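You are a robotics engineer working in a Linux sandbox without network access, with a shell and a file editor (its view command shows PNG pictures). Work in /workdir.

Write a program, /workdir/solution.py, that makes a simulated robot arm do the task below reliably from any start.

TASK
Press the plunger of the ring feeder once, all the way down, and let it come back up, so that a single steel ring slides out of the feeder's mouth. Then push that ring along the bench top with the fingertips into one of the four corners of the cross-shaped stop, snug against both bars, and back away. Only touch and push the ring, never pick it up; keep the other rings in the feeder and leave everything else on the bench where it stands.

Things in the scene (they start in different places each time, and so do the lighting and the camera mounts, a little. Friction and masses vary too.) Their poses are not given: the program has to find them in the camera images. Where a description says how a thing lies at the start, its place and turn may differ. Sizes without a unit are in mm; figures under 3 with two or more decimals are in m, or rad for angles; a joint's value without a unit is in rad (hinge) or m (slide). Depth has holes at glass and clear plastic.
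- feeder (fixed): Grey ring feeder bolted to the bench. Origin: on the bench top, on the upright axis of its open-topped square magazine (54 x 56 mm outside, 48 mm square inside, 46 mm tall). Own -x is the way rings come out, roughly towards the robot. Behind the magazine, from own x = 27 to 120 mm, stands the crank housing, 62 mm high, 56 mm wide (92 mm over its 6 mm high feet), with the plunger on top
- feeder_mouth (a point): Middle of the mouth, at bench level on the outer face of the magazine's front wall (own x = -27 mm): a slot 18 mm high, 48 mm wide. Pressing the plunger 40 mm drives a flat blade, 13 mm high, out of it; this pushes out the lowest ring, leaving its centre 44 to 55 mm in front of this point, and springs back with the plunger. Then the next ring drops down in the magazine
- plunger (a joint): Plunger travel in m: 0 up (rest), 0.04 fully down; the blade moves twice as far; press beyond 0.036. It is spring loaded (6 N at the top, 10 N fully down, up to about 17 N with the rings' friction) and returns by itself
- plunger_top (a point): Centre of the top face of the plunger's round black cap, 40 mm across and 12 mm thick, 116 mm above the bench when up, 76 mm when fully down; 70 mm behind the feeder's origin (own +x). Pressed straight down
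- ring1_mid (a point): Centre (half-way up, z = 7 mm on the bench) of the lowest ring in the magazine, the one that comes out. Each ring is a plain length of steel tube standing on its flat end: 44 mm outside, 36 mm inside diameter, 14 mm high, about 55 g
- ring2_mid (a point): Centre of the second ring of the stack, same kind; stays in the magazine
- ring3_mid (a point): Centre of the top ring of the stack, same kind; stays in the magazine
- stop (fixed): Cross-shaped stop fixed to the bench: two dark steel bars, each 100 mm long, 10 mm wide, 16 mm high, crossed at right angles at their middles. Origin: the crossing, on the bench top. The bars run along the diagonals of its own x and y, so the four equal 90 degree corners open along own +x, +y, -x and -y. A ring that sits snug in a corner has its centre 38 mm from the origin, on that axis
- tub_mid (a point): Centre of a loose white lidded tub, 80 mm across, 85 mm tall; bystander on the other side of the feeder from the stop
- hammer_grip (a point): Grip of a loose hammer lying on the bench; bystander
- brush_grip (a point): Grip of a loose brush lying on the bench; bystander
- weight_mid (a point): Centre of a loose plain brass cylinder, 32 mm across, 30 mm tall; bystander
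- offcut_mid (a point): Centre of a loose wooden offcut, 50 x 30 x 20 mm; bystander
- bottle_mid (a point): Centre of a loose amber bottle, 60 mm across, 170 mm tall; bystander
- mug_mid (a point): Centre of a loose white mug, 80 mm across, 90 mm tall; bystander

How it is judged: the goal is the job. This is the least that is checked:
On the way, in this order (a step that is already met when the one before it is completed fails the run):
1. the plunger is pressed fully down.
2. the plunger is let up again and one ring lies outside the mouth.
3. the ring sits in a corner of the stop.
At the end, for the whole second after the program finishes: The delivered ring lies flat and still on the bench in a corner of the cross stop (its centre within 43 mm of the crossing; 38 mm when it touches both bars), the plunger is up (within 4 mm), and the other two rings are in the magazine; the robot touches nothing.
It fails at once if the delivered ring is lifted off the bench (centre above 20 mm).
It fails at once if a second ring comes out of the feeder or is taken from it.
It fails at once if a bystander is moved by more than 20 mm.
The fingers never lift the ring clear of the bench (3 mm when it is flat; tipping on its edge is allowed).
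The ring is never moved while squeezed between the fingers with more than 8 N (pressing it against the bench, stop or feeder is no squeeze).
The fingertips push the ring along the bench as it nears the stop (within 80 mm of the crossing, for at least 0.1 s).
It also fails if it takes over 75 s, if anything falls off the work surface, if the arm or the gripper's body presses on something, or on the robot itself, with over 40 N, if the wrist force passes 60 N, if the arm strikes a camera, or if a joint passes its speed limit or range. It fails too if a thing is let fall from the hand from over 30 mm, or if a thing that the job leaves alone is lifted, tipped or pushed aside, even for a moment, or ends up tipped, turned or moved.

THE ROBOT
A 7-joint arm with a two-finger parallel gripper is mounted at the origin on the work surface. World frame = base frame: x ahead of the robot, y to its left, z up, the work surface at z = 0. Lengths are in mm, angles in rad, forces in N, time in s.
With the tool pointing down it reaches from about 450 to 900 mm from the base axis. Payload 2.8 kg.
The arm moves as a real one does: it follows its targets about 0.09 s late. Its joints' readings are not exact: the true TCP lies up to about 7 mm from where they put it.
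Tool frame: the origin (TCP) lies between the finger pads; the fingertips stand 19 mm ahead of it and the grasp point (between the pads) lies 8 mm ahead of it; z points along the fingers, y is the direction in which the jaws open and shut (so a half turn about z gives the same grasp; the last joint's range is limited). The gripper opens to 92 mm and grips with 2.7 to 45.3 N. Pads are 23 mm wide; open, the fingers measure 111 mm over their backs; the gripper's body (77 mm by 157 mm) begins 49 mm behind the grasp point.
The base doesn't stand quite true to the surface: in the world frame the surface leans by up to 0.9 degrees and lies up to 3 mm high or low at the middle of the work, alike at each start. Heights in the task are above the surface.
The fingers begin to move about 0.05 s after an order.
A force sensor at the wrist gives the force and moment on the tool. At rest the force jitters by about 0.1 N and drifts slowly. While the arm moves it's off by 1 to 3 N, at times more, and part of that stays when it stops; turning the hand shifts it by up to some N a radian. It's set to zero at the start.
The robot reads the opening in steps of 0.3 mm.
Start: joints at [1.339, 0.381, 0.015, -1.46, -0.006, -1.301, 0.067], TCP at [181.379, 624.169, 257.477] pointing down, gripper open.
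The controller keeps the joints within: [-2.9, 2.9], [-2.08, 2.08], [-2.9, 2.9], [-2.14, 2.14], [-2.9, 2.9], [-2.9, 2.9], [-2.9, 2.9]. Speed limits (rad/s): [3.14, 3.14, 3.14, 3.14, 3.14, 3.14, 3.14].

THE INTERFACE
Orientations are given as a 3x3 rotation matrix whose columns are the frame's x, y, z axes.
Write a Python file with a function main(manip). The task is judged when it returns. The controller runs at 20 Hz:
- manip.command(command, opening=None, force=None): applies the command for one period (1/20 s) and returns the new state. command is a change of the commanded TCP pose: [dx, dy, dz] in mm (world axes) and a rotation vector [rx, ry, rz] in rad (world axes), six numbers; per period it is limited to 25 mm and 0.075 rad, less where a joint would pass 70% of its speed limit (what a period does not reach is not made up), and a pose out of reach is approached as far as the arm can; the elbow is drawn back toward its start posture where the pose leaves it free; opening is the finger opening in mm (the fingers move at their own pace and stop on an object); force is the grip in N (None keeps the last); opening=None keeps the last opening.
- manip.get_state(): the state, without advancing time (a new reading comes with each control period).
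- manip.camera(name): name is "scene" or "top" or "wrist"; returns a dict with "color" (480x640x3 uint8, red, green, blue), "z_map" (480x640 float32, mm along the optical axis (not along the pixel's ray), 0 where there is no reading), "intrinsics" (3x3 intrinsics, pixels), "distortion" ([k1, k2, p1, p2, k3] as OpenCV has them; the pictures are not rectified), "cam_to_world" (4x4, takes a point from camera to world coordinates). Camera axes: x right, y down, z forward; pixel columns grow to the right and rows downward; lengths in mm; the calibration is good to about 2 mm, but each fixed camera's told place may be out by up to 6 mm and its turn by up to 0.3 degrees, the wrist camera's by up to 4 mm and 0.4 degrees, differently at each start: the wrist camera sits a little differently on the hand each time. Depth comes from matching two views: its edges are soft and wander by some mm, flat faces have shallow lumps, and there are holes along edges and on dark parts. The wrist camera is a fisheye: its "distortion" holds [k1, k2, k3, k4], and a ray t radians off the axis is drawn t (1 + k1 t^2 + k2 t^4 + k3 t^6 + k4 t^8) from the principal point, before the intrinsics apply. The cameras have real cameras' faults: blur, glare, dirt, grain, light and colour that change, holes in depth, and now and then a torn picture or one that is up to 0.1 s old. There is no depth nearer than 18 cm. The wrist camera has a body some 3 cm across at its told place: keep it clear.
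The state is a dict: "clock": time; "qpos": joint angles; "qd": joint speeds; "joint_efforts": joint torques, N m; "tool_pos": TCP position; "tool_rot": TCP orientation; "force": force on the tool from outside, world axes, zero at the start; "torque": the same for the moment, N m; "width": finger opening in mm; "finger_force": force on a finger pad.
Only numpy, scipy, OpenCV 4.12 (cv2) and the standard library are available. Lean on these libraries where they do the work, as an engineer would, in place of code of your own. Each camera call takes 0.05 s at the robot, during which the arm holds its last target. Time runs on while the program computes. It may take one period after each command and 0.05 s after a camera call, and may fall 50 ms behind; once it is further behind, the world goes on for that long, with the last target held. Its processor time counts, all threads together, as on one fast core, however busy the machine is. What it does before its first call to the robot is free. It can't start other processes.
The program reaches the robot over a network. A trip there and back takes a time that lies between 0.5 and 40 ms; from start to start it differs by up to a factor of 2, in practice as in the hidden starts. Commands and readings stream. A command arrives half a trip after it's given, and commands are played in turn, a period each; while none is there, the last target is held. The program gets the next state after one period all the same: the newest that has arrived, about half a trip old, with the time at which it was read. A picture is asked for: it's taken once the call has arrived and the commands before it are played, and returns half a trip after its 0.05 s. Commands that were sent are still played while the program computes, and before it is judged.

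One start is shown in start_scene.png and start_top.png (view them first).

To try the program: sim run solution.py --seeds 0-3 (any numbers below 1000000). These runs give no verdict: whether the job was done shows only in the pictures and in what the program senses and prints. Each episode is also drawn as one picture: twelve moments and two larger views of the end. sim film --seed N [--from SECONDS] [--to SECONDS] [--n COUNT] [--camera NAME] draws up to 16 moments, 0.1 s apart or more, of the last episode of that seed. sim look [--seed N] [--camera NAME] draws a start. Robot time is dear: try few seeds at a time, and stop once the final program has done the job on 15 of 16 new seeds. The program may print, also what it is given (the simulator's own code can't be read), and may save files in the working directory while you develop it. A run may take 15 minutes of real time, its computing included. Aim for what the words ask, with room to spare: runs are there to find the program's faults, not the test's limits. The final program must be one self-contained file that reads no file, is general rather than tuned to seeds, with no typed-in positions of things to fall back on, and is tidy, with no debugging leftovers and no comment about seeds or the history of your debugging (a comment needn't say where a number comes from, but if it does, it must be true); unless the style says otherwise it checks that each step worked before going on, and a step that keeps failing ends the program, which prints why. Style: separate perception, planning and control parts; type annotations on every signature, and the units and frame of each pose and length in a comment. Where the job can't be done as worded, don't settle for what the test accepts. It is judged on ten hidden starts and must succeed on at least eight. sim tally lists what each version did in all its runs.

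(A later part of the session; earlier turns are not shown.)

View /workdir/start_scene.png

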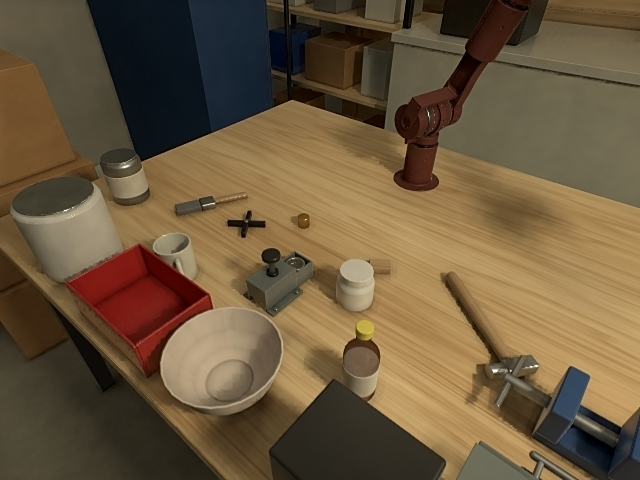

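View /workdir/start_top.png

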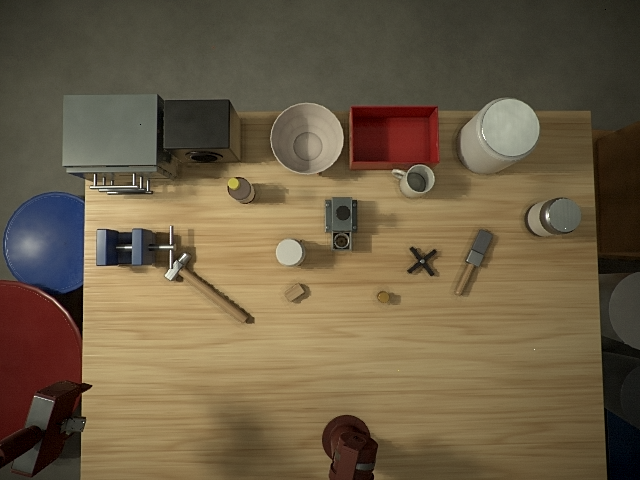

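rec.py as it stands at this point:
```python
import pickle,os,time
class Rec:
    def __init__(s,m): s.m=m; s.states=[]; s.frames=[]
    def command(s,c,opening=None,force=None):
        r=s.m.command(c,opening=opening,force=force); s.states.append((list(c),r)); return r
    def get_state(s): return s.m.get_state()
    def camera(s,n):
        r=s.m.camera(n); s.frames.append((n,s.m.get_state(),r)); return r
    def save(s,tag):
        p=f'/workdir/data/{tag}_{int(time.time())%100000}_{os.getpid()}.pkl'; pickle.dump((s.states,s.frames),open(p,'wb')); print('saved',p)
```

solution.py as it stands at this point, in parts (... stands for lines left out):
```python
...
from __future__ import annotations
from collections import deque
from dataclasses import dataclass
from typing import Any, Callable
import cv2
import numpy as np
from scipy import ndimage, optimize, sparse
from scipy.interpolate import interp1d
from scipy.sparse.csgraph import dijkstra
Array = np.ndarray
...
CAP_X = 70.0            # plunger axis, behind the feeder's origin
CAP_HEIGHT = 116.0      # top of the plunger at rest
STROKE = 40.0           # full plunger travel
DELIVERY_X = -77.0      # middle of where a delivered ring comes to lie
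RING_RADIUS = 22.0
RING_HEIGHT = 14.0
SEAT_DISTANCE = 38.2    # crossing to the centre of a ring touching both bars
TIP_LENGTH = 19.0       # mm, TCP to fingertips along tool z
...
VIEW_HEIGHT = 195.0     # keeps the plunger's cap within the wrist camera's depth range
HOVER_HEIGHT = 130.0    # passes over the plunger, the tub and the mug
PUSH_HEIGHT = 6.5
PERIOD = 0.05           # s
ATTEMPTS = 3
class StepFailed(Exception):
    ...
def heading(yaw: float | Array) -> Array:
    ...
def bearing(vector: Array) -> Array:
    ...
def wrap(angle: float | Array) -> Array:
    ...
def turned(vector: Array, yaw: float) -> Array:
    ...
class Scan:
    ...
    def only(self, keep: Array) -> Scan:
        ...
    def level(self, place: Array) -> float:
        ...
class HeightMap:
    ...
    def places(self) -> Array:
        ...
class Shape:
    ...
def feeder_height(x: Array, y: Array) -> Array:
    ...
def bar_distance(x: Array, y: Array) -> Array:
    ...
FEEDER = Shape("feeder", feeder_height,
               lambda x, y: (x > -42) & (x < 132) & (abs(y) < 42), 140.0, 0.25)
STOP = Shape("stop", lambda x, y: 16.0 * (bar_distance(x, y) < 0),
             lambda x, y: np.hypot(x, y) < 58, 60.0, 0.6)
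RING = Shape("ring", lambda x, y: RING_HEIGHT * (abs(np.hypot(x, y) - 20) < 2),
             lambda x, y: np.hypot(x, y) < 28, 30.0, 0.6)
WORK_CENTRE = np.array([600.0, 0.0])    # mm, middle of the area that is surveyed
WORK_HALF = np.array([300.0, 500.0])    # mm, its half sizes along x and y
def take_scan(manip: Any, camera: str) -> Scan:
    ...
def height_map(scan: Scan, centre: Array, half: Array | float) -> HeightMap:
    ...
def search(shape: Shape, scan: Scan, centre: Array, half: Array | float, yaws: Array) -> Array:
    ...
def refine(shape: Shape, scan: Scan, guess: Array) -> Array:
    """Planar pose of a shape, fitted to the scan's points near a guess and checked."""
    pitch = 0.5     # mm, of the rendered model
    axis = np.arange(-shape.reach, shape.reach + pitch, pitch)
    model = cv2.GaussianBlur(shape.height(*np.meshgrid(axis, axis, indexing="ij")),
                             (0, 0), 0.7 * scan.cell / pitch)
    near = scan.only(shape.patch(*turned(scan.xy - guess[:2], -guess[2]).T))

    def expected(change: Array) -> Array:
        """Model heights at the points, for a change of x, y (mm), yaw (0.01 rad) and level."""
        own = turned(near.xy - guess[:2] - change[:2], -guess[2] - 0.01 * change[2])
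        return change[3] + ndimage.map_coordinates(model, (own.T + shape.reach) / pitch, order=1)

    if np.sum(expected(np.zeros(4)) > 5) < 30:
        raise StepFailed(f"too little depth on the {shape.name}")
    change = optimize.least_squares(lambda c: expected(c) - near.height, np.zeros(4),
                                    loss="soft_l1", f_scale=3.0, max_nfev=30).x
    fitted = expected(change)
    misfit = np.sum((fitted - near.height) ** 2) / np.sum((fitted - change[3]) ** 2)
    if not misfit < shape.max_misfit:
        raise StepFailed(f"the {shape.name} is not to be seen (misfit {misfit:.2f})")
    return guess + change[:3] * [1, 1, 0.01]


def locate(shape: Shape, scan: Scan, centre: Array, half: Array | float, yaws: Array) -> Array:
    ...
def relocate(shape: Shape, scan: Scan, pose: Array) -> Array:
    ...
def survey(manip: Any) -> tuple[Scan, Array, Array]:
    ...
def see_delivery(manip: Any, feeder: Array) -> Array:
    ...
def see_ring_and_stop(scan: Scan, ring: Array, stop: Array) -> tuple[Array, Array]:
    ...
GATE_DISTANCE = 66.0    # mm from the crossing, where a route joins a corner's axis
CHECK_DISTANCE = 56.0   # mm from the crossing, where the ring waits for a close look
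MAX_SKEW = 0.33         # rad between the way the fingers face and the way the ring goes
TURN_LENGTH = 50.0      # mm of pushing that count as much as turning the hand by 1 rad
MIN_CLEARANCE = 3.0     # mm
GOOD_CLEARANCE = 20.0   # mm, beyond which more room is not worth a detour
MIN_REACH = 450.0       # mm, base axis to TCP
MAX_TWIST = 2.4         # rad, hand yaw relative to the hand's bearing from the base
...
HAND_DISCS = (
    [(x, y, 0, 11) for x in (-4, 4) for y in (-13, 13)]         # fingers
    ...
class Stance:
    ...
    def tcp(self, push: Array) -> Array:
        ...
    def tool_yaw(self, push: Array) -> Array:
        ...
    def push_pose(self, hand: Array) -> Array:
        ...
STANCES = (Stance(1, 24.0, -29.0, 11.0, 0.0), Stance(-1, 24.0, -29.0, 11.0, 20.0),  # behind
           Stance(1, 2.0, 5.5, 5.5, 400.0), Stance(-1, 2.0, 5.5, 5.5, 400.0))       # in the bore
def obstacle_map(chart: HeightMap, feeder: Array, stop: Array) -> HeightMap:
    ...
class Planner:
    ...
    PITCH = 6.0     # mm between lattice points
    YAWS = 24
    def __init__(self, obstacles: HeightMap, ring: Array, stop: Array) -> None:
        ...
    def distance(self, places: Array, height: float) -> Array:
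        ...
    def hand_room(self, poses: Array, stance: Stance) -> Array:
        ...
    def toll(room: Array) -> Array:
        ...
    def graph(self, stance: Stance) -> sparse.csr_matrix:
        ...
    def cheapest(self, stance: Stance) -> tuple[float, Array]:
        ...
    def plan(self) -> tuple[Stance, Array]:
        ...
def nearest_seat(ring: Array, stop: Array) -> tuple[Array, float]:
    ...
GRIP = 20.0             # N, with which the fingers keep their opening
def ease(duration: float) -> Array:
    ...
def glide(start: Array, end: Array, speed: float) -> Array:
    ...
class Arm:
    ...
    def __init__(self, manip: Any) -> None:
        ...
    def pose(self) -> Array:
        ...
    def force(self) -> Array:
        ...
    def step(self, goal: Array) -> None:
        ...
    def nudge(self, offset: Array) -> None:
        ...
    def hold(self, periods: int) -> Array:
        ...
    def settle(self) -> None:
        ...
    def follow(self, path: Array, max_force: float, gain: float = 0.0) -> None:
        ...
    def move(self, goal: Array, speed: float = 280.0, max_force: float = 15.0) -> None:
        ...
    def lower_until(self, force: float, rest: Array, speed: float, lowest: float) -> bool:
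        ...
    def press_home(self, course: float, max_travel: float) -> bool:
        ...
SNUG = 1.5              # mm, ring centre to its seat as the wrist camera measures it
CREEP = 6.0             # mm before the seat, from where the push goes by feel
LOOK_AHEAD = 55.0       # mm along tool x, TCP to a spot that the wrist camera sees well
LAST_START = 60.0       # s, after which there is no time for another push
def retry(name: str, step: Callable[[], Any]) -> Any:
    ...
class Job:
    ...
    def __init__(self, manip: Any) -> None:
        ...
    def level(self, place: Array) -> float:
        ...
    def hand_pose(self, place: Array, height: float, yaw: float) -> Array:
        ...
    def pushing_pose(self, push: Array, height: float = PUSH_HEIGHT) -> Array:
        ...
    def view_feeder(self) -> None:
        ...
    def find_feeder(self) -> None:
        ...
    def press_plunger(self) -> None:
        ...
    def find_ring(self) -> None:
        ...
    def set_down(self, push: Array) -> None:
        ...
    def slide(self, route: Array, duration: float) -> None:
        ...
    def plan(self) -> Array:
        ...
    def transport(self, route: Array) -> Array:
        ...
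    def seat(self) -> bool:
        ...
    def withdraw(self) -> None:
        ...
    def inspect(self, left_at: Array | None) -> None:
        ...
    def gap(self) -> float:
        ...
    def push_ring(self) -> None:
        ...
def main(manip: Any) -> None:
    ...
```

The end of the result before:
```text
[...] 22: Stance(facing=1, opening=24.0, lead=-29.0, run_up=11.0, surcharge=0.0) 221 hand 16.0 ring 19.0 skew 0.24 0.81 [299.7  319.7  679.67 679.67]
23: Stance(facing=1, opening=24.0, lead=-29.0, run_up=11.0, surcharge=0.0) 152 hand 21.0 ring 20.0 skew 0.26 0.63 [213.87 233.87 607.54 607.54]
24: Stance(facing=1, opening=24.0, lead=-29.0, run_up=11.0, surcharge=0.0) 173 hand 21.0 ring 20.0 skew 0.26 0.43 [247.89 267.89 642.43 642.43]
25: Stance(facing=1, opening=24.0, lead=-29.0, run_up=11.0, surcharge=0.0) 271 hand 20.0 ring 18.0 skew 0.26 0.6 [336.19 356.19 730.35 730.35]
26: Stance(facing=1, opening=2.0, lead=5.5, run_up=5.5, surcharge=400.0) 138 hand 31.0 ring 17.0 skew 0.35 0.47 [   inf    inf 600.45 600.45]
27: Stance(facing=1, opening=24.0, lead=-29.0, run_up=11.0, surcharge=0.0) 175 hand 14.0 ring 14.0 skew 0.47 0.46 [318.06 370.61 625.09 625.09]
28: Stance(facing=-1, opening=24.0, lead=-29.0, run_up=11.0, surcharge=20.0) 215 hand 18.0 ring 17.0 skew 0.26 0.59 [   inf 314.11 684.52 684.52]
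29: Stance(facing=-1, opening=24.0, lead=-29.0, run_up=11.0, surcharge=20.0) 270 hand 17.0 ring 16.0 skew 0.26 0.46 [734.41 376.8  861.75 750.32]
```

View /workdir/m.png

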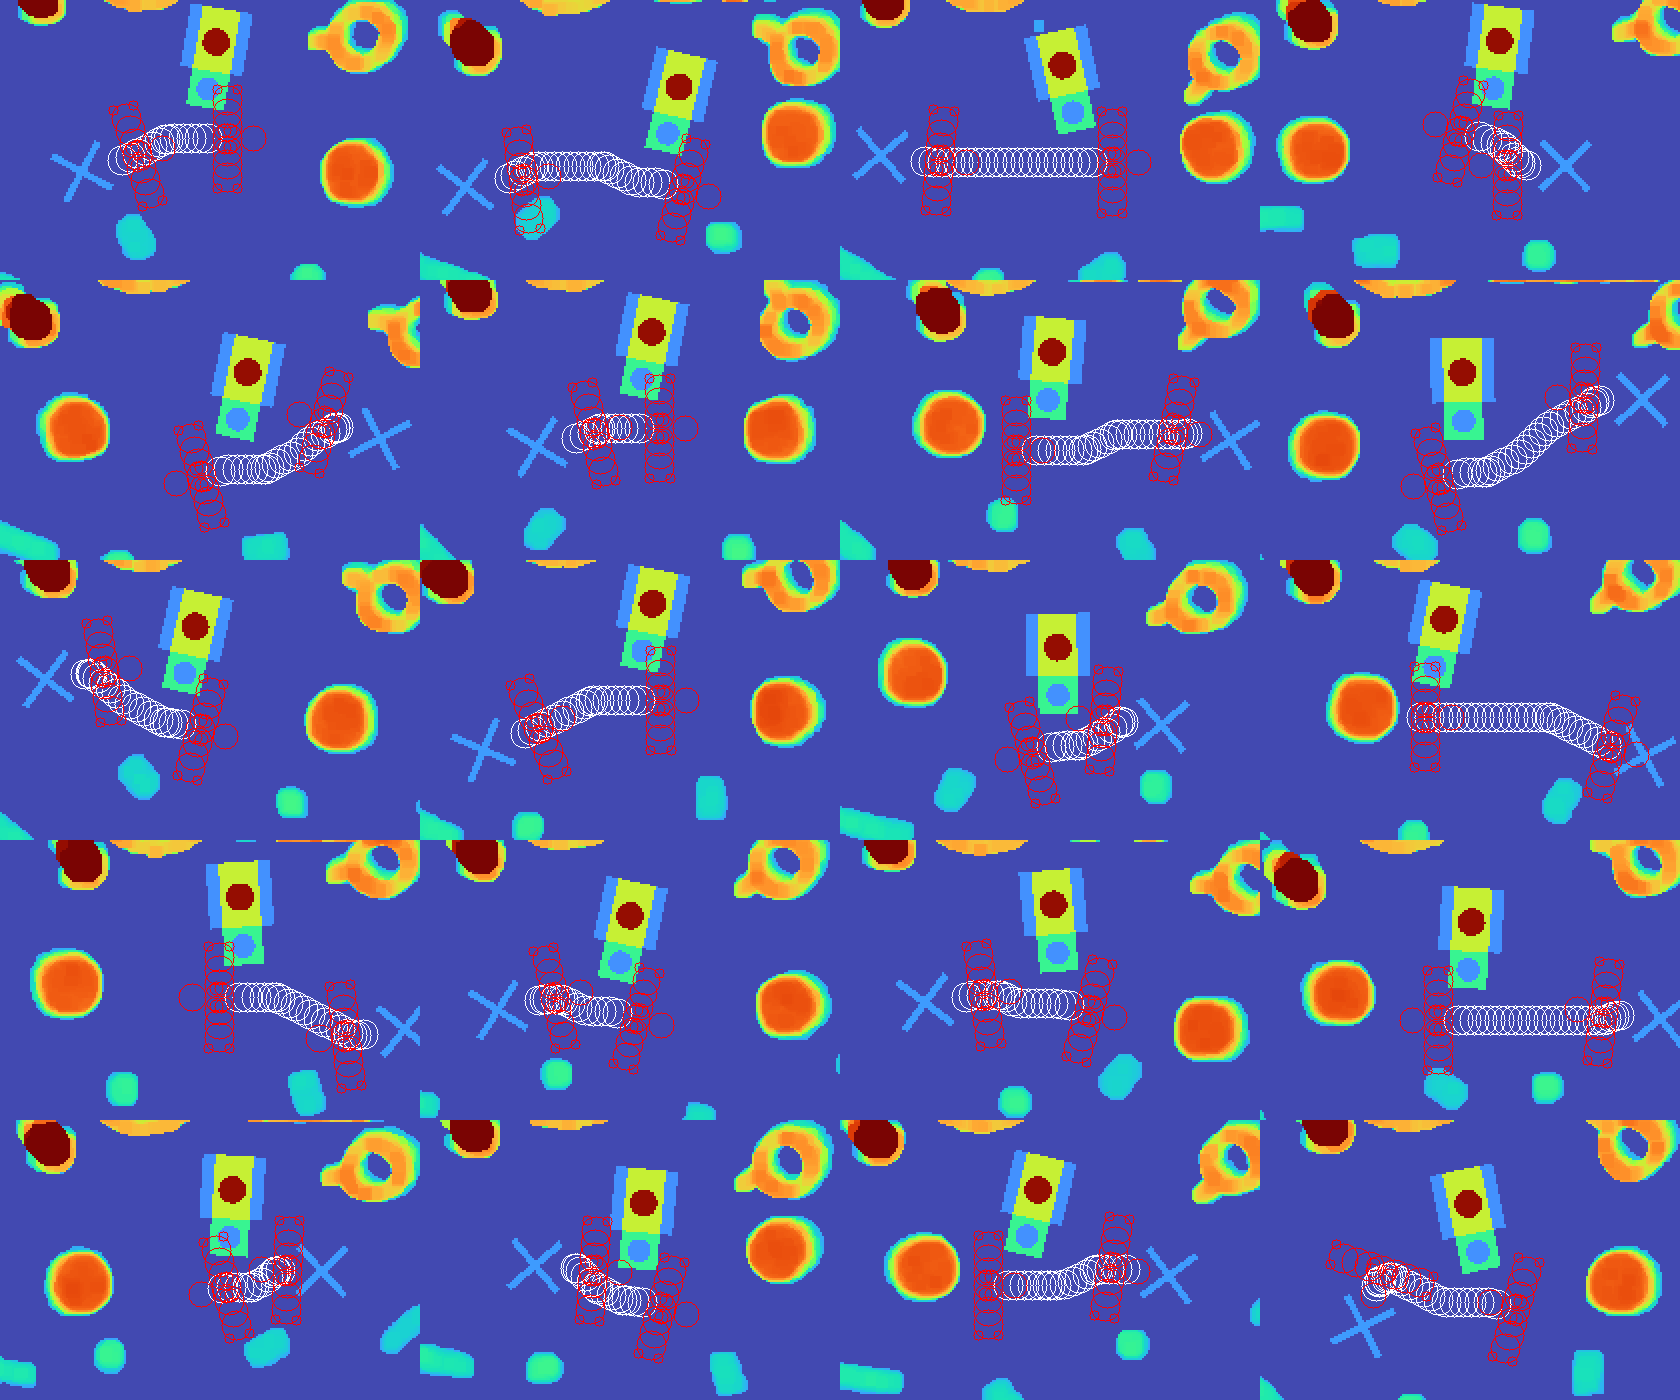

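```bash
cd /workdir; cat > dev.py <<'E'
import sys,types; sys.path.insert(0,'/workdir')
import numpy as np
from rec import Rec
np.set_printoptions(precision=2,suppress=True)
src=open('/workdir/solution.py').read().replace("    if not misfit <","    print('  fit',shape.name,round(misfit,2),len(fitted),end=';')\n    if not misfit <")
S=types.ModuleType('sol'); sys.modules['sol']=S; exec(compile(src,'sol','exec'),S.__dict__)
def wrapm(cls,name):
    f=getattr(cls,name)
    def g(self,*a,**k):
        m=self.manip; n=len(m.states); p=self.plane[2]
        try: return f(self,*a,**k)
        finally:
            F=np.array([s['force'] for c,s in m.states[n:]] or [[0,0,0]]); Q=np.array([s['qpos'] for c,s in m.states[n:]] or [[0]*7])
            x={'inspect':f'sight {self.sight_error} ring-seat {S.turned(self.ring-S.nearest_seat(self.ring,self.stop)[0],-S.nearest_seat(self.ring,self.stop)[1])}','plan':self.stance,'find_ring':S.turned(self.ring-self.feeder[:2],-self.feeder[2])}.get(name,f'maxF {abs(F).max(0)} q4 {Q[:,3].min():.2f} q7 {abs(Q[:,6]).max():.2f}')
            print(f"  {name} t={m.get_state()['clock']:.1f} dlevel {self.plane[2]-p:.1f}",x)
    setattr(cls,name,g)
for n in 'find_feeder press_plunger find_ring plan transport seat withdraw inspect'.split(): wrapm(S.Job,n)
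def main(m):
    m=Rec(m)
    try: S.main(m)
    finally: m.save('dev')
E
sim run dev.py --seeds 2,11,21,29
```

```text
seed 2: ran (39.78 s, 0.84 s of it while the program computed)
  peaks (forces smoothed over 0.04 s; joint_speed as a share of its limit): {'wrist_N': 29.57, 'joint_speed': 0.4}
  printed:
      fit feeder 0.03 1704;  fit stop 0.18 1222;  fit feeder 0.03 2587;  find_feeder t=5.6 dlevel -3.7 maxF [0 0 0] q4 0.00 q7 0.00
    plunger pressed 40.4 mm
      press_plunger t=13.7 dlevel -0.2 maxF [11.    2.87 28.05] q4 -1.76 q7 0.16
      fit ring 0.27 424;  find_ring t=15.5 dlevel 0.0 [-75.38  -6.11]
      plan t=15.7 dlevel 0.0 Stance(facing=1, opening=24.0, lead=-29.0, run_up=11.0, surcharge=0.0)
      transport t=25.8 dlevel 0.0 maxF [1.85 1.05 1.37] q4 -2.09 q7 1.46
      withdraw t=28.0 dlevel 0.0 maxF [1.95 1.79 1.1 ] q4 -1.93 q7 1.58
      fit stop 0.14 3326;  fit ring 0.13 774;  fit stop 0.05 3033;  inspect t=28.2 dlevel 0.0 sight [1.25 1.85] ring-seat [-17.76  -2.4 ]
    ring 17.9 mm from its seat
      seat t=35.5 dlevel 0.0 maxF [1.53 6.15 1.9 ] q4 -1.95 q7 1.58
      withdraw t=38.2 dlevel 0.0 maxF [1.68 5.99 2.27] q4 -1.94 q7 1.54
      fit stop 0.22 3352;  fit ring 0.13 666;  fit stop 0.04 2786;  inspect t=38.4 dlevel 0.2 sight [1.25 1.85] ring-seat [-0.89  0.3 ]
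    ring 0.9 mm from its seat
    done: the ring is snug in a corner of the stop
    saved /workdir/data/dev_16874_8562.pkl
seed 11: ran (44.22 s, 0.88 s of it while the program computed)
  peaks (forces smoothed over 0.04 s; joint_speed as a share of its limit): {'wrist_N': 30.79, 'joint_speed': 0.39}
  printed:
      fit feeder 0.03 1692;  fit stop 0.14 1230;  fit feeder 0.03 2623;  find_feeder t=5.5 dlevel 0.9 maxF [0 0 0] q4 0.00 q7 0.00
    plunger pressed 40.4 mm
      press_plunger t=13.5 dlevel 2.1 maxF [11.36  3.73 28.9 ] q4 -1.77 q7 0.19
      fit ring 0.3 422;  find_ring t=15.3 dlevel 0.0 [-76.5    5.25]
      plan t=15.5 dlevel 0.0 Stance(facing=1, opening=24.0, lead=-29.0, run_up=11.0, surcharge=0.0)
      transport t=28.4 dlevel 0.0 maxF [1.42 1.28 0.93] q4 -2.06 q7 1.49
      withdraw t=30.6 dlevel 0.0 maxF [0.76 0.82 1.13] q4 -1.98 q7 1.39
      fit stop 0.13 3317;  fit ring 0.12 762;  fit stop 0.05 3058;  inspect t=30.8 dlevel -0.0 sight [3.19 2.63] ring-seat [-19.64   4.  ]
    ring 20.0 mm from its seat
      seat t=40.4 dlevel 0.0 maxF [2.36 6.42 1.47] q4 -1.98 q7 1.38
      withdraw t=42.6 dlevel 0.0 maxF [2.1  6.35 2.71] q4 -1.95 q7 1.34
      fit stop 0.21 3336;  fit ring 0.13 612;  fit stop 0.04 2775;  inspect t=42.9 dlevel 0.1 sight [3.19 2.63] ring-seat [-0.34 -0.83]
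    ring 0.9 mm from its seat
    done: the ring is snug in a corner of the stop
    saved /workdir/data/dev_16874_8565.pkl
seed 21: ran (42.96 s, 0.78 s of it while the program computed)
  peaks (forces smoothed over 0.04 s; joint_speed as a share of its limit): {'wrist_N': 28.83, 'joint_speed': 0.37}
  printed:
      fit feeder 0.03 1754;  fit stop 0.14 1245;  fit feeder 0.02 2664;  find_feeder t=5.3 dlevel 2.4 maxF [0 0 0] q4 0.00 q7 0.00
    plunger pressed 40.4 mm
      press_plunger t=13.3 dlevel -0.9 maxF [11.1   1.1  26.96] q4 -1.66 q7 0.34
      fit ring 0.23 426;  find_ring t=14.8 dlevel 0.0 [-76.45   1.17]
      plan t=15.1 dlevel 0.0 Stance(facing=-1, opening=2.0, lead=5.5, run_up=5.5, surcharge=400.0)
      transport t=29.0 dlevel 0.0 maxF [1.59 1.3  1.32] q4 -1.97 q7 1.72
      withdraw t=31.4 dlevel 0.0 maxF [1.95 2.18 1.37] q4 -1.96 q7 1.74
      fit stop 0.18 2835;  fit ring 0.13 792;  fit stop 0.08 2561;  inspect t=31.7 dlevel 0.9 sight [-0.74 -0.17] ring-seat [-17.88  -2.54]
    ring 18.1 mm from its seat
      seat t=39.3 dlevel 0.0 maxF [1.32 5.53 1.4 ] q4 -1.97 q7 1.73
      withdraw t=41.4 dlevel 0.0 maxF [1.17 5.24 1.41] q4 -1.95 q7 1.78
      fit stop 0.24 3082;  fit ring 0.12 688;  fit stop 0.05 2511;  inspect t=41.7 dlevel -0.0 sight [-0.74 -0.17] ring-seat [-0.61  0.35]
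    ring 0.7 mm from its seat
    done: the ring is snug in a corner of the stop
    saved /workdir/data/dev_16874_8564.pkl
seed 29: ran (46.26 s, 0.72 s of it while the program computed)
  peaks (forces smoothed over 0.04 s; joint_speed as a share of its limit): {'wrist_N': 29.24, 'joint_speed': 0.36}
  printed:
      fit feeder 0.03 1763;  fit stop 0.11 1285;  fit feeder 0.02 2808;  find_feeder t=5.6 dlevel 11.4 maxF [0 0 0] q4 0.00 q7 0.00
    plunger pressed 40.4 mm
      press_plunger t=13.6 dlevel -2.0 maxF [10.75  1.99 27.12] q4 -1.76 q7 0.20
      fit ring 0.25 430;  find_ring t=15.0 dlevel 0.0 [-75.98  -4.96]
      plan t=15.2 dlevel 0.0 Stance(facing=-1, opening=24.0, lead=-29.0, run_up=11.0, surcharge=20.0)
      transport t=28.7 dlevel 0.0 maxF [3.08 3.14 1.13] q4 -2.03 q7 1.98
      withdraw t=31.6 dlevel 0.0 maxF [2.22 2.95 1.29] q4 -1.96 q7 0.75
      fit stop 0.18 2828;  fit ring 0.14 774;  fit stop 0.07 2495;  inspect t=31.8 dlevel 0.1 sight [1.67 0.21] ring-seat [-14.61   2.61]
    ring 14.8 mm from its seat
      seat t=41.7 dlevel 0.0 maxF [5.95 2.89 1.43] q4 -1.96 q7 0.74
      withdraw t=44.7 dlevel 0.0 maxF [5.45 3.47 1.39] q4 -1.98 q7 0.75
      fit stop 0.25 3067;  fit ring 0.15 667;  fit stop 0.05 2497;  inspect t=45.0 dlevel -0.1 sight [1.67 0.21] ring-seat [-0.46 -0.75]
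    ring 0.9 mm from its seat
    done: the ring is snug in a corner of the stop
    saved /workdir/data/dev_16885_8567.pkl
seed 2 drawn, picture: /workdir/pics/film_27_2.png
seed 11 drawn, picture: /workdir/pics/film_27_11.png
seed 21 drawn, picture: /workdir/pics/film_27_21.png
seed 29 drawn, picture: /workdir/pics/film_27_29.png
4 run
```

View /workdir/pics/film_27_21.png

View /workdir/pics/film_27_11.png

```bash
cd /workdir; cat > t5.py <<'E'
import pickle,sys,numpy as np,cv2
np.set_printoptions(precision=2,suppress=True)
st,fr=pickle.load(open('data/dev_16874_8565.pkl','rb'))
for c,s in st:
    if 35<s['clock']<41.3 or 10.5<s['clock']<11.9: print(round(s['clock'],2),np.array(c[:3]),s['tool_pos'],s['force'],round(s['finger_force'],1),s['width'])
import glob
ims=[]
for f in sorted(glob.glob('data/dev*')):
    st,fr=pickle.load(open(f,'rb')); ims.append(cv2.resize(fr[-1][2]['color'][150:270,260:380,::-1],None,fx=4,fy=4,interpolation=cv2.INTER_CUBIC))
cv2.imwrite('m.png',np.hstack(ims))
E
python3 t5.py
```

View /workdir/m.png

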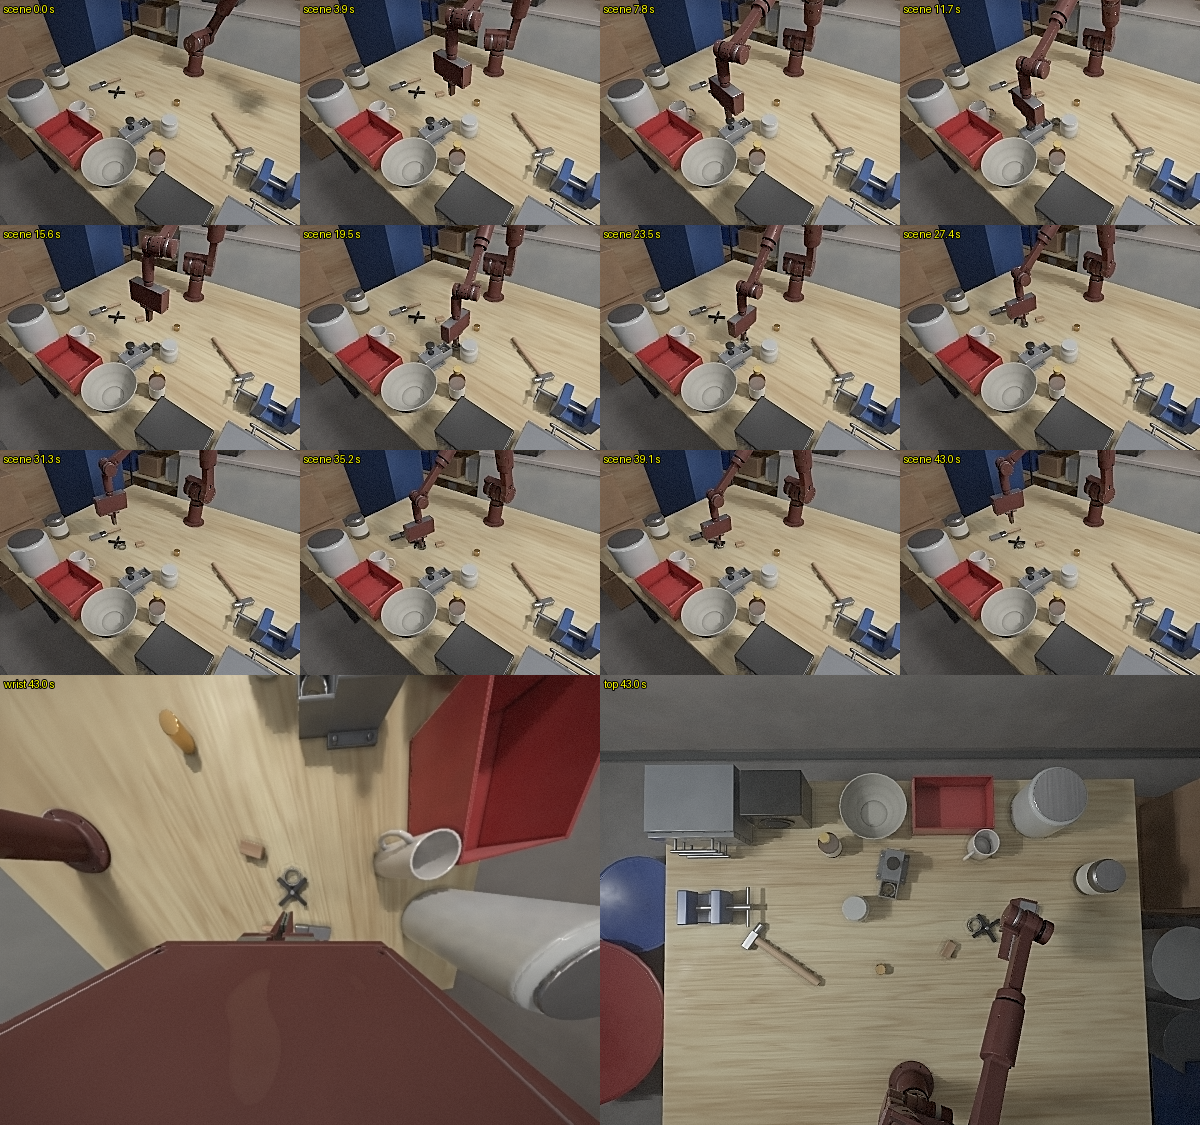

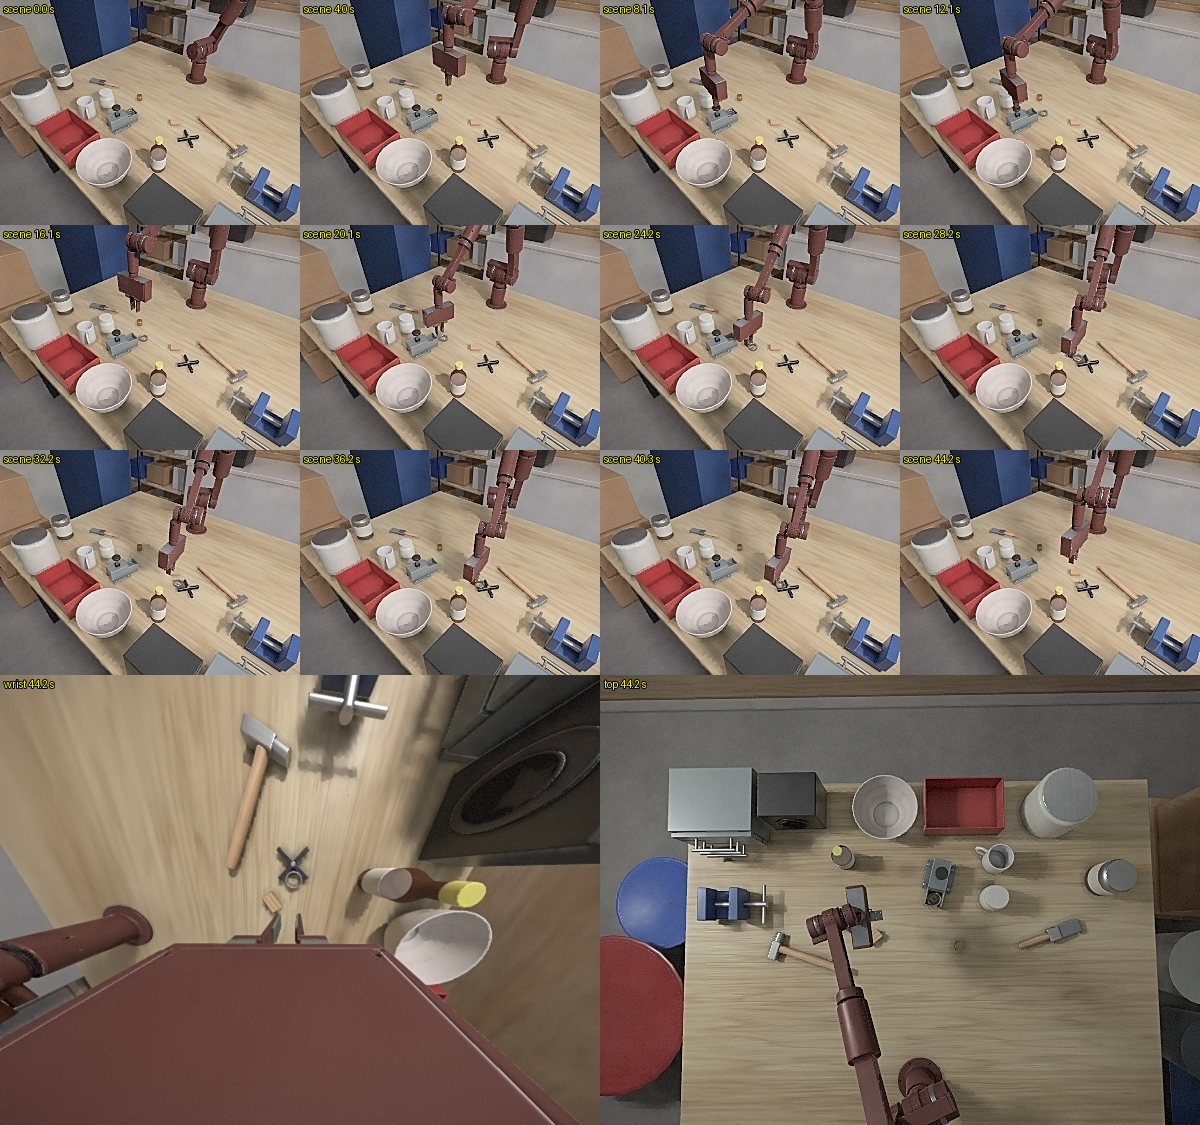

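```text
10.53 [ 0.   0.  -0.5] [632.83 -65.71  99.25] [-4.49  2.29 14.26] 7.1 0.5900000000000001
10.58 [ 0.   0.  -0.5] [632.84 -65.72  99.22] [-5.22  2.45 16.34] 8.0 0.5900000000000001
10.63 [ 0.   0.  -0.5] [632.86 -65.72  99.2 ] [-6.2   2.49 18.15] 9.0 0.5900000000000001
10.68 [ 0.   0.  -0.5] [632.87 -65.72  99.17] [-7.02  2.9  20.34] 10.0 0.5900000000000001
10.73 [ 0.   0.  -0.5] [632.88 -65.73  99.15] [-7.82  2.87 22.03] 11.0 0.5900000000000001
10.78 [ 0.   0.  -0.5] [632.9  -65.73  99.12] [-8.78  3.02 23.85] 11.9 0.5900000000000001
10.83 [0. 0. 0.] [632.91 -65.73  99.1 ] [-9.61  3.34 25.75] 12.7 0.5900000000000001
10.88 [0. 0. 0.] [632.92 -65.73  99.09] [-10.27   3.45  26.9 ] 13.3 0.5900000000000001
10.93 [0. 0. 0.] [632.93 -65.74  99.07] [-10.51   3.45  27.77] 13.8 0.5900000000000001
10.98 [0. 0. 0.] [632.94 -65.74  99.06] [-11.36   3.73  28.9 ] 14.3 0.5900000000000001
11.03 [0.   0.   0.17] [632.94 -65.74  99.06] [-11.25   3.67  28.86] 14.3 0.5900000000000001
11.08 [0.  0.  0.5] [632.94 -65.74  99.07] [-11.09   3.49  27.86] 13.9 0.5900000000000001
11.13 [0.   0.   0.81] [632.94 -65.73  99.09] [-10.74   3.38  26.41] 13.1 0.5900000000000001
11.18 [0.   0.   1.09] [632.92 -65.73  99.13] [-10.23   3.22  24.01] 11.9 0.5900000000000001
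11.23 [0.   0.   1.36] [632.91 -65.72  99.17] [-8.58  2.57 20.49] 10.2 0.5900000000000001
11.28 [0.   0.   1.61] [632.87 -65.72  99.23] [-6.14  1.9  16.11] 8.0 0.5900000000000001
11.33 [0.   0.   1.83] [632.83 -65.71  99.3 ] [-3.47  1.67 11.29] 5.6 0.5900000000000001
11.38 [0.   0.   2.04] [632.77 -65.7   99.5 ] [-0.92  1.21  8.65] 4.4 0.5900000000000001
11.43 [0.   0.   2.22] [632.74 -65.71 100.4 ] [-0.93  0.96  8.66] 4.3 0.5900000000000001
11.48 [0.   0.   2.39] [632.74 -65.72 101.91] [-0.66  1.27  8.17] 4.2 0.5900000000000001
11.53 [0.   0.   2.53] [632.73 -65.74 103.83] [-0.43  1.08  7.47] 4.0 0.5900000000000001
11.58 [0.   0.   2.65] [632.72 -65.76 106.04] [-0.86  1.05  7.36] 3.9 0.5900000000000001
11.63 [0.   0.   2.76] [632.72 -65.78 108.45] [-0.01  1.25  7.79] 3.7 0.5900000000000001
11.68 [0.   0.   2.84] [632.71 -65.8  110.99] [-0.23  1.05  6.94] 3.6 0.5900000000000001
11.73 [0.  0.  2.9] [632.7  -65.82 113.63] [-0.03  0.84  6.78] 3.5 0.5900000000000001
11.78 [0.   0.   2.94] [632.69 -65.85 116.35] [-0.02  1.18  7.06] 3.3 0.5900000000000001
11.83 [0.   0.   2.96] [632.68 -65.87 119.15] [0.37 0.69 6.65] 3.2 0.5900000000000001
11.88 [0.   0.   2.96] [632.67 -65.9  121.99] [-0.2   0.67  5.99] 3.1 0.5900000000000001
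35.04 [-0.05  1.33 -0.03] [501.37 159.14  32.94] [0.33 0.46 0.1 ] 0.0 23.895
35.09 [-0.04  1.31 -0.02] [501.32 160.72  32.93] [0.17 0.03 0.18] 0.0 23.895
35.14 [-0.03  1.28 -0.02] [501.25 162.27  32.91] [ 0.01 -0.18  0.11] 0.1 23.895
35.19 [-0.02  1.25 -0.02] [501.18 163.74  32.89] [-0.18  0.04 -0.26] 0.1 23.895
35.24 [-0.01  1.21 -0.02] [501.14 165.17  32.88] [ 0.15 -0.04  0.23] 0.1 23.895
35.29 [ 0.    1.17 -0.01] [501.11 166.55  32.87] [ 0.32 -0.25  0.43] 0.1 23.895
35.34 [ 0.01  1.13 -0.01] [501.09 167.85  32.85] [ 0.11 -0.51 -0.18] 0.1 23.895
35.39 [ 0.01  1.07 -0.01] [501.07 169.09  32.84] [-0.05 -0.42 -0.23] 0.1 23.895
35.44 [ 0.01  1.02 -0.01] [501.05 170.25  32.82] [-0.16 -0.33 -0.14] 0.1 23.895
35.49 [ 0.02  0.95 -0.01] [501.04 171.33  32.81] [-0.14 -0.12  0.27] 0.1 23.895
35.54 [ 0.02  0.88 -0.01] [501.03 172.34  32.8 ] [0.17 0.04 0.12] 0.1 23.895
35.59 [ 0.02  0.8  -0.  ] [501.04 173.28  32.79] [-0.29  0.2  -0.18] 0.1 23.895
35.64 [ 0.02  0.71 -0.  ] [501.09 174.14  32.79] [-0.23  0.08  0.24] 0.1 23.895
35.69 [ 0.01  0.6  -0.  ] [501.13 174.91  32.79] [ 0.03  0.08 -0.05] 0.1 23.895
35.74 [ 0.01  0.49 -0.  ] [501.16 175.57  32.79] [ 0.24 -0.51  0.5 ] 0.1 23.895
35.79 [ 0.    0.36 -0.  ] [501.18 176.13  32.79] [-0.06 -0.38  0.16] 0.1 23.895
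35.84 [-0.    0.23 -0.  ] [501.2  176.57  32.79] [-0.07 -0.58  0.28] 0.1 23.895
35.89 [-0.    0.08 -0.01] [501.2  176.88  32.78] [ 0.06 -0.05  0.44] 0.1 23.895
35.94 [-0.01  0.   -0.  ] [501.2  177.08  32.77] [-0.09 -0.27  0.33] 0.1 23.895
35.99 [0. 0. 0.] [501.19 177.19  32.77] [ 0.29 -0.54  0.43] 0.1 23.895
36.04 [0. 0. 0.] [501.19 177.26  32.76] [ 0.16 -0.43  0.47] 0.1 23.895
36.09 [0. 0. 0.] [501.18 177.31  32.76] [-0.04 -0.57  0.28] 0.1 23.895
36.14 [0. 0. 0.] [501.18 177.36  32.75] [-0.11 -0.42  0.29] 0.1 23.895
36.19 [0. 0. 0.] [501.17 177.41  32.75] [ 0.01 -0.59  0.31] 0.1 23.895
36.24 [-0.03  0.24  0.  ] [501.16 177.47  32.74] [ 0.1  -0.6   0.28] 0.1 23.895
36.29 [-0.03  0.24  0.  ] [501.14 177.63  32.74] [-0.04 -0.33  0.24] 0.1 23.895
36.34 [-0.03  0.25  0.  ] [501.12 177.85  32.74] [-0.07 -0.3   0.38] 0.1 23.895
36.39 [-0.03  0.25  0.  ] [501.1  178.11  32.73] [ 0.08 -0.28  0.13] 0.1 23.895
36.44 [-0.03  0.25  0.  ] [501.04 178.36  32.73] [-0.12 -0.46  0.17] 0.1 23.895
36.49 [-0.03  0.25  0.  ] [501.   178.62  32.73] [-0.18 -0.48  0.42] 0.1 23.895
36.54 [-0.03  0.25  0.  ] [500.97 178.89  32.73] [ 0.08 -0.5   0.29] 0.1 23.895
36.59 [-0.03  0.25  0.  ] [500.92 179.15  32.73] [-0.03 -0.41  0.55] 0.1 23.895
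36.64 [-0.03  0.25  0.  ] [500.89 179.41  32.72] [ 0.25 -0.2   0.32] 0.1 23.895
36.69 [-0.03  0.25  0.  ] [500.85 179.67  32.73] [ 0.25 -0.63  0.3 ] 0.1 23.895
36.74 [-0.03  0.24  0.  ] [500.82 179.88  32.73] [ 0.21 -0.5   0.38] 0.1 23.895
36.79 [-0.03  0.25  0.  ] [500.8  180.02  32.73] [ 0.21 -0.55  0.29] 0.1 23.895
36.84 [-0.03  0.24  0.  ] [500.78 180.18  32.73] [ 0.01 -0.68  0.15] 0.1 23.895
36.89 [-0.03  0.24  0.  ] [500.75 180.36  32.74] [ 0.1  -0.66 -0.1 ] 0.1 23.895
36.94 [-0.03  0.24  0.  ] [500.73 180.56  32.74] [-0.26 -0.55  0.17] 0.1 23.895
36.99 [-0.03  0.25  0.  ] [500.7  180.77  32.74] [-0.03 -0.63 -0.06] 0.1 23.895
37.04 [-0.03  0.24  0.  ] [500.68 180.99  32.75] [ 0.05 -0.21 -0.27] 0.1 23.895
37.09 [-0.03  0.25  0.  ] [500.65 181.21  32.75] [ 0.01 -0.34 -0.12] 0.1 23.895
37.14 [-0.03  0.25  0.  ] [500.62 181.45  32.75] [-0.12 -0.66 -0.13] 0.1 23.895
37.19 [-0.03  0.24  0.  ] [500.59 181.69  32.75] [-0.11 -0.43  0.08] 0.1 23.895
37.24 [-0.03  0.25  0.  ] [500.59 181.87  32.76] [ 0.23 -0.54  0.02] 0.2 23.895
37.29 [-0.03  0.25  0.  ] [500.65 182.01  32.77] [ 0.13 -0.42  0.35] 0.2 23.895
37.34 [-0.03  0.25  0.  ] [500.74 182.18  32.78] [ 0.18 -0.47  0.15] 0.2 23.895
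37.39 [-0.03  0.25  0.  ] [500.74 182.3   32.78] [ 0.21 -0.67  0.09] 0.2 23.895
37.44 [-0.03  0.24  0.  ] [500.76 182.34  32.78] [ 0.38 -0.45  0.05] 0.3 23.895
37.49 [-0.03  0.25  0.  ] [500.78 182.32  32.78] [ 0.11 -0.41  0.23] 0.2 23.895
37.54 [-0.03  0.25  0.  ] [500.79 182.33  32.77] [ 0.3  -0.55  0.39] 0.2 23.895
37.59 [-0.03  0.24  0.  ] [500.82 182.4   32.77] [ 0.19 -0.57  0.13] 0.2 23.895
37.64 [-0.03  0.24  0.  ] [500.86 182.43  32.77] [ 0.31 -0.33  0.48] 0.2 23.895
37.69 [-0.03  0.25  0.  ] [500.85 182.59  32.77] [ 0.48 -0.56  0.16] 0.5 23.895
37.74 [-0.03  0.24  0.  ] [500.89 182.77  32.82] [ 0.83 -1.65 -0.24] 0.8 23.895
37.79 [-0.02  0.19  0.  ] [500.91 182.78  32.82] [ 0.86 -1.66 -0.06] 0.8 23.895
37.84 [-0.02  0.19  0.  ] [500.96 182.81  32.85] [ 0.63 -1.63  0.09] 0.9 23.895
37.89 [-0.03  0.19  0.  ] [500.97 182.93  32.87] [ 0.81 -2.37  0.26] 1.3 23.895
37.94 [-0.02  0.15  0.  ] [500.95 182.89  32.88] [ 0.91 -2.47  0.14] 1.1 23.895
37.99 [-0.02  0.15  0.  ] [500.93 182.91  32.91] [ 0.7  -2.59  0.17] 1.2 23.895
38.04 [-0.02  0.14  0.  ] [500.91 182.92  32.94] [ 0.8  -2.15  0.05] 1.2 23.895
38.09 [-0.02  0.16  0.  ] [500.9  182.93  32.96] [ 0.85 -2.12  0.01] 1.1 23.895
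38.14 [-0.02  0.16  0.  ] [500.9  182.93  32.99] [ 0.91 -2.27 -0.18] 1.1 23.895
38.19 [-0.02  0.16  0.  ] [500.89 182.94  33.01] [ 0.7  -2.44  0.12] 1.1 23.895
38.24 [-0.02  0.15  0.  ] [500.87 183.05  33.01] [ 1.14 -3.37  0.09] 1.7 23.895
38.29 [-0.   0.1  0. ] [500.85 183.11  33.02] [ 1.52 -4.2   0.17] 2.1 23.895
38.34 [0.02 0.06 0.  ] [500.83 183.17  33.02] [ 1.76 -4.66  0.21] 2.4 23.895
38.39 [0.03 0.04 0.  ] [500.82 183.21  33.03] [ 2.05 -5.3   0.51] 2.7 23.895
38.44 [0.04 0.01 0.  ] [500.82 183.22  33.03] [ 1.9  -5.46  0.31] 2.7 23.895
38.49 [ 0.03 -0.    0.  ] [500.82 183.22  33.04] [ 1.99 -5.64  0.19] 2.7 23.895
38.54 [ 0.04 -0.01  0.  ] [500.83 183.22  33.03] [ 2.   -5.46  0.43] 2.7 23.895
38.59 [ 0.04 -0.    0.  ] [500.83 183.22  33.03] [ 2.08 -5.56  0.37] 2.7 23.895
38.64 [ 0.04 -0.01  0.  ] [500.83 183.23  33.03] [ 2.08 -5.47  0.36] 2.7 23.895
38.69 [ 0.04 -0.    0.  ] [500.83 183.22  33.03] [ 2.16 -5.46  0.36] 2.7 23.895
38.74 [ 0.05 -0.    0.  ] [500.84 183.22  33.03] [ 2.02 -5.42  0.45] 2.7 23.895
38.79 [ 0.04 -0.    0.  ] [500.84 183.23  33.03] [ 2.09 -5.72  0.44] 2.8 23.895
38.84 [ 0.04 -0.02  0.  ] [500.84 183.23  33.03] [ 2.02 -5.53  0.35] 2.8 23.895
38.89 [ 0.04 -0.01  0.  ] [500.84 183.23  33.03] [ 1.97 -5.68  0.71] 2.8 23.895
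38.94 [ 0.04 -0.01  0.  ] [500.84 183.24  33.03] [ 2.08 -5.44  0.53] 2.8 23.895
38.99 [ 0.04 -0.    0.  ] [500.85 183.24  33.02] [ 2.02 -5.66  0.3 ] 2.8 23.895
39.04 [ 0.04 -0.01  0.  ] [500.85 183.24  33.02] [ 2.16 -5.65  0.47] 2.8 23.895
39.09 [ 0.05 -0.01  0.  ] [500.85 183.24  33.02] [ 2.   -5.67  0.64] 2.8 23.895
39.14 [ 0.04 -0.01  0.  ] [500.85 183.24  33.02] [ 2.06 -5.46  0.41] 2.8 23.895
39.19 [ 0.04 -0.    0.  ] [500.85 183.24  33.02] [ 2.06 -5.52  0.79] 2.8 23.895
39.24 [ 0.04 -0.01  0.  ] [500.86 183.24  33.02] [ 2.06 -5.62  0.41] 2.8 23.895
39.29 [ 0.04 -0.01  0.  ] [500.86 183.25  33.02] [ 2.13 -5.51  0.67] 2.8 23.895
39.34 [ 0.05 -0.01  0.  ] [500.86 183.25  33.01] [ 2.11 -5.47  0.75] 2.9 23.895
39.39 [ 0.04 -0.    0.  ] [500.86 183.26  33.01] [ 2.24 -5.64  0.65] 2.9 23.895
39.44 [ 0.05 -0.01  0.  ] [500.86 183.26  33.01] [ 2.21 -5.55  0.61] 2.9 23.895
39.49 [ 0.05 -0.01  0.  ] [500.87 183.26  33.01] [ 2.05 -5.9   0.61] 2.9 23.895
39.54 [ 0.04 -0.02  0.  ] [500.87 183.26  33.01] [ 2.21 -5.79  0.61] 2.9 23.895
39.59 [ 0.05 -0.02  0.  ] [500.87 183.26  33.01] [ 2.19 -5.8   0.57] 2.9 23.895
39.64 [ 0.05 -0.02  0.  ] [500.88 183.27  33.01] [ 2.15 -5.83  0.71] 3.0 23.895
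39.69 [ 0.05 -0.02  0.  ] [500.88 183.27  33.01] [ 2.27 -5.87  0.53] 3.0 23.895
39.74 [ 0.05 -0.02  0.  ] [500.88 183.27  33.01] [ 2.29 -5.78  0.48] 3.0 23.895
39.79 [ 0.05 -0.02  0.  ] [500.89 183.27  33.01] [ 2.12 -5.85  0.48] 3.0 23.895
39.84 [ 0.05 -0.02  0.  ] [500.89 183.27  33.  ] [ 2.18 -5.87  0.58] 3.0 23.895
39.89 [ 0.05 -0.02  0.  ] [500.89 183.28  33.01] [ 2.23 -5.93  0.69] 3.0 23.895
39.94 [ 0.05 -0.03  0.  ] [500.89 183.28  33.  ] [ 2.17 -5.93  0.5 ] 3.0 23.895
39.99 [ 0.05 -0.03  0.  ] [500.9  183.28  33.  ] [ 2.24 -5.94  0.61] 3.0 23.895
40.04 [ 0.05 -0.03  0.  ] [500.91 183.29  32.99] [ 2.01 -6.07  0.56] 3.0 23.895
40.09 [ 0.04 -0.03  0.  ] [500.92 183.29  32.98] [ 2.36 -6.21  0.44] 3.1 23.895
40.14 [ 0.06 -0.04  0.  ] [500.93 183.29  32.96] [ 2.18 -6.07  0.61] 3.1 23.895
40.19 [ 0.05 -0.03  0.  ] [500.94 183.3   32.95] [ 2.   -6.21  0.71] 3.1 23.895
40.24 [ 0.04 -0.04  0.  ] [500.95 183.3   32.95] [ 1.9  -5.87  0.55] 3.1 23.895
40.29 [ 0.03 -0.02  0.  ] [500.96 183.3   32.94] [ 2.1  -6.18  0.71] 3.1 23.895
40.34 [ 0.04 -0.04  0.  ] [500.96 183.31  32.93] [ 2.01 -6.42  0.57] 3.1 23.895
40.39 [ 0.04 -0.05  0.  ] [500.97 183.31  32.92] [ 1.75 -6.21  0.61] 3.1 23.895
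40.44 [ 0.01 -0.2   0.  ] [500.98 183.31  32.91] [ 2.04 -6.35  0.63] 3.1 23.895
40.49 [ 0.03 -0.56  0.01] [500.98 183.31  32.91] [ 2.07 -6.22  0.44] 3.1 23.895
40.54 [ 0.04 -0.85  0.01] [500.99 183.3   32.91] [ 2.1  -5.93  0.61] 3.0 23.895
40.59 [ 0.05 -1.09  0.01] [501.01 183.23  32.89] [ 1.78 -5.    0.67] 2.6 23.895
40.64 [ 0.06 -1.27  0.02] [501.07 183.14  32.86] [ 1.67 -3.71  0.51] 2.0 23.895
40.69 [ 0.07 -1.39  0.02] [501.16 183.02  32.81] [ 0.76 -2.31  0.59] 1.4 23.895
40.74 [ 0.07 -1.45  0.02] [501.37 182.98  32.74] [-0.27 -2.16  1.14] 1.1 23.895
40.79 [ 0.07 -1.45  0.02] [501.47 182.99  32.54] [-0.28 -2.7   2.16] 1.2 23.895
40.84 [ 0.07 -1.39  0.02] [501.48 182.96  32.37] [ 0.29 -2.1   2.71] 1.3 23.895
40.89 [ 0.06 -1.27  0.02] [501.41 182.68  32.23] [ 0.11 -0.36  1.19] 0.3 23.895
40.94 [ 0.05 -1.09  0.01] [501.36 181.59  31.91] [0.37 0.31 0.49] 0.0 23.895
40.99 [ 0.04 -0.85  0.01] [501.31 180.67  31.87] [0.18 0.29 0.35] 0.0 23.895
41.04 [ 0.03 -0.56  0.01] [501.18 179.97  31.98] [-0.09  0.52  0.35] 0.0 23.895
41.09 [ 0.01 -0.2   0.  ] [501.48 178.39  32.14] [-0.05 -0.23  0.07] 0.0 23.895
41.14 [0.   0.   1.23] [501.85 176.76  32.4 ] [0.14 0.03 0.05] 0.0 23.895
41.19 [0.   0.   3.49] [502.04 175.59  33.25] [ 0.57 -0.08 -0.53] 0.0 23.895
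41.24 [0.   0.   5.44] [501.43 174.45  35.32] [-0.25  0.06 -0.18] 0.0 23.895
41.29 [0.  0.  7.1] [500.43 173.35  38.99] [-0.32 -0.39 -0.25] 0.0 23.895
```

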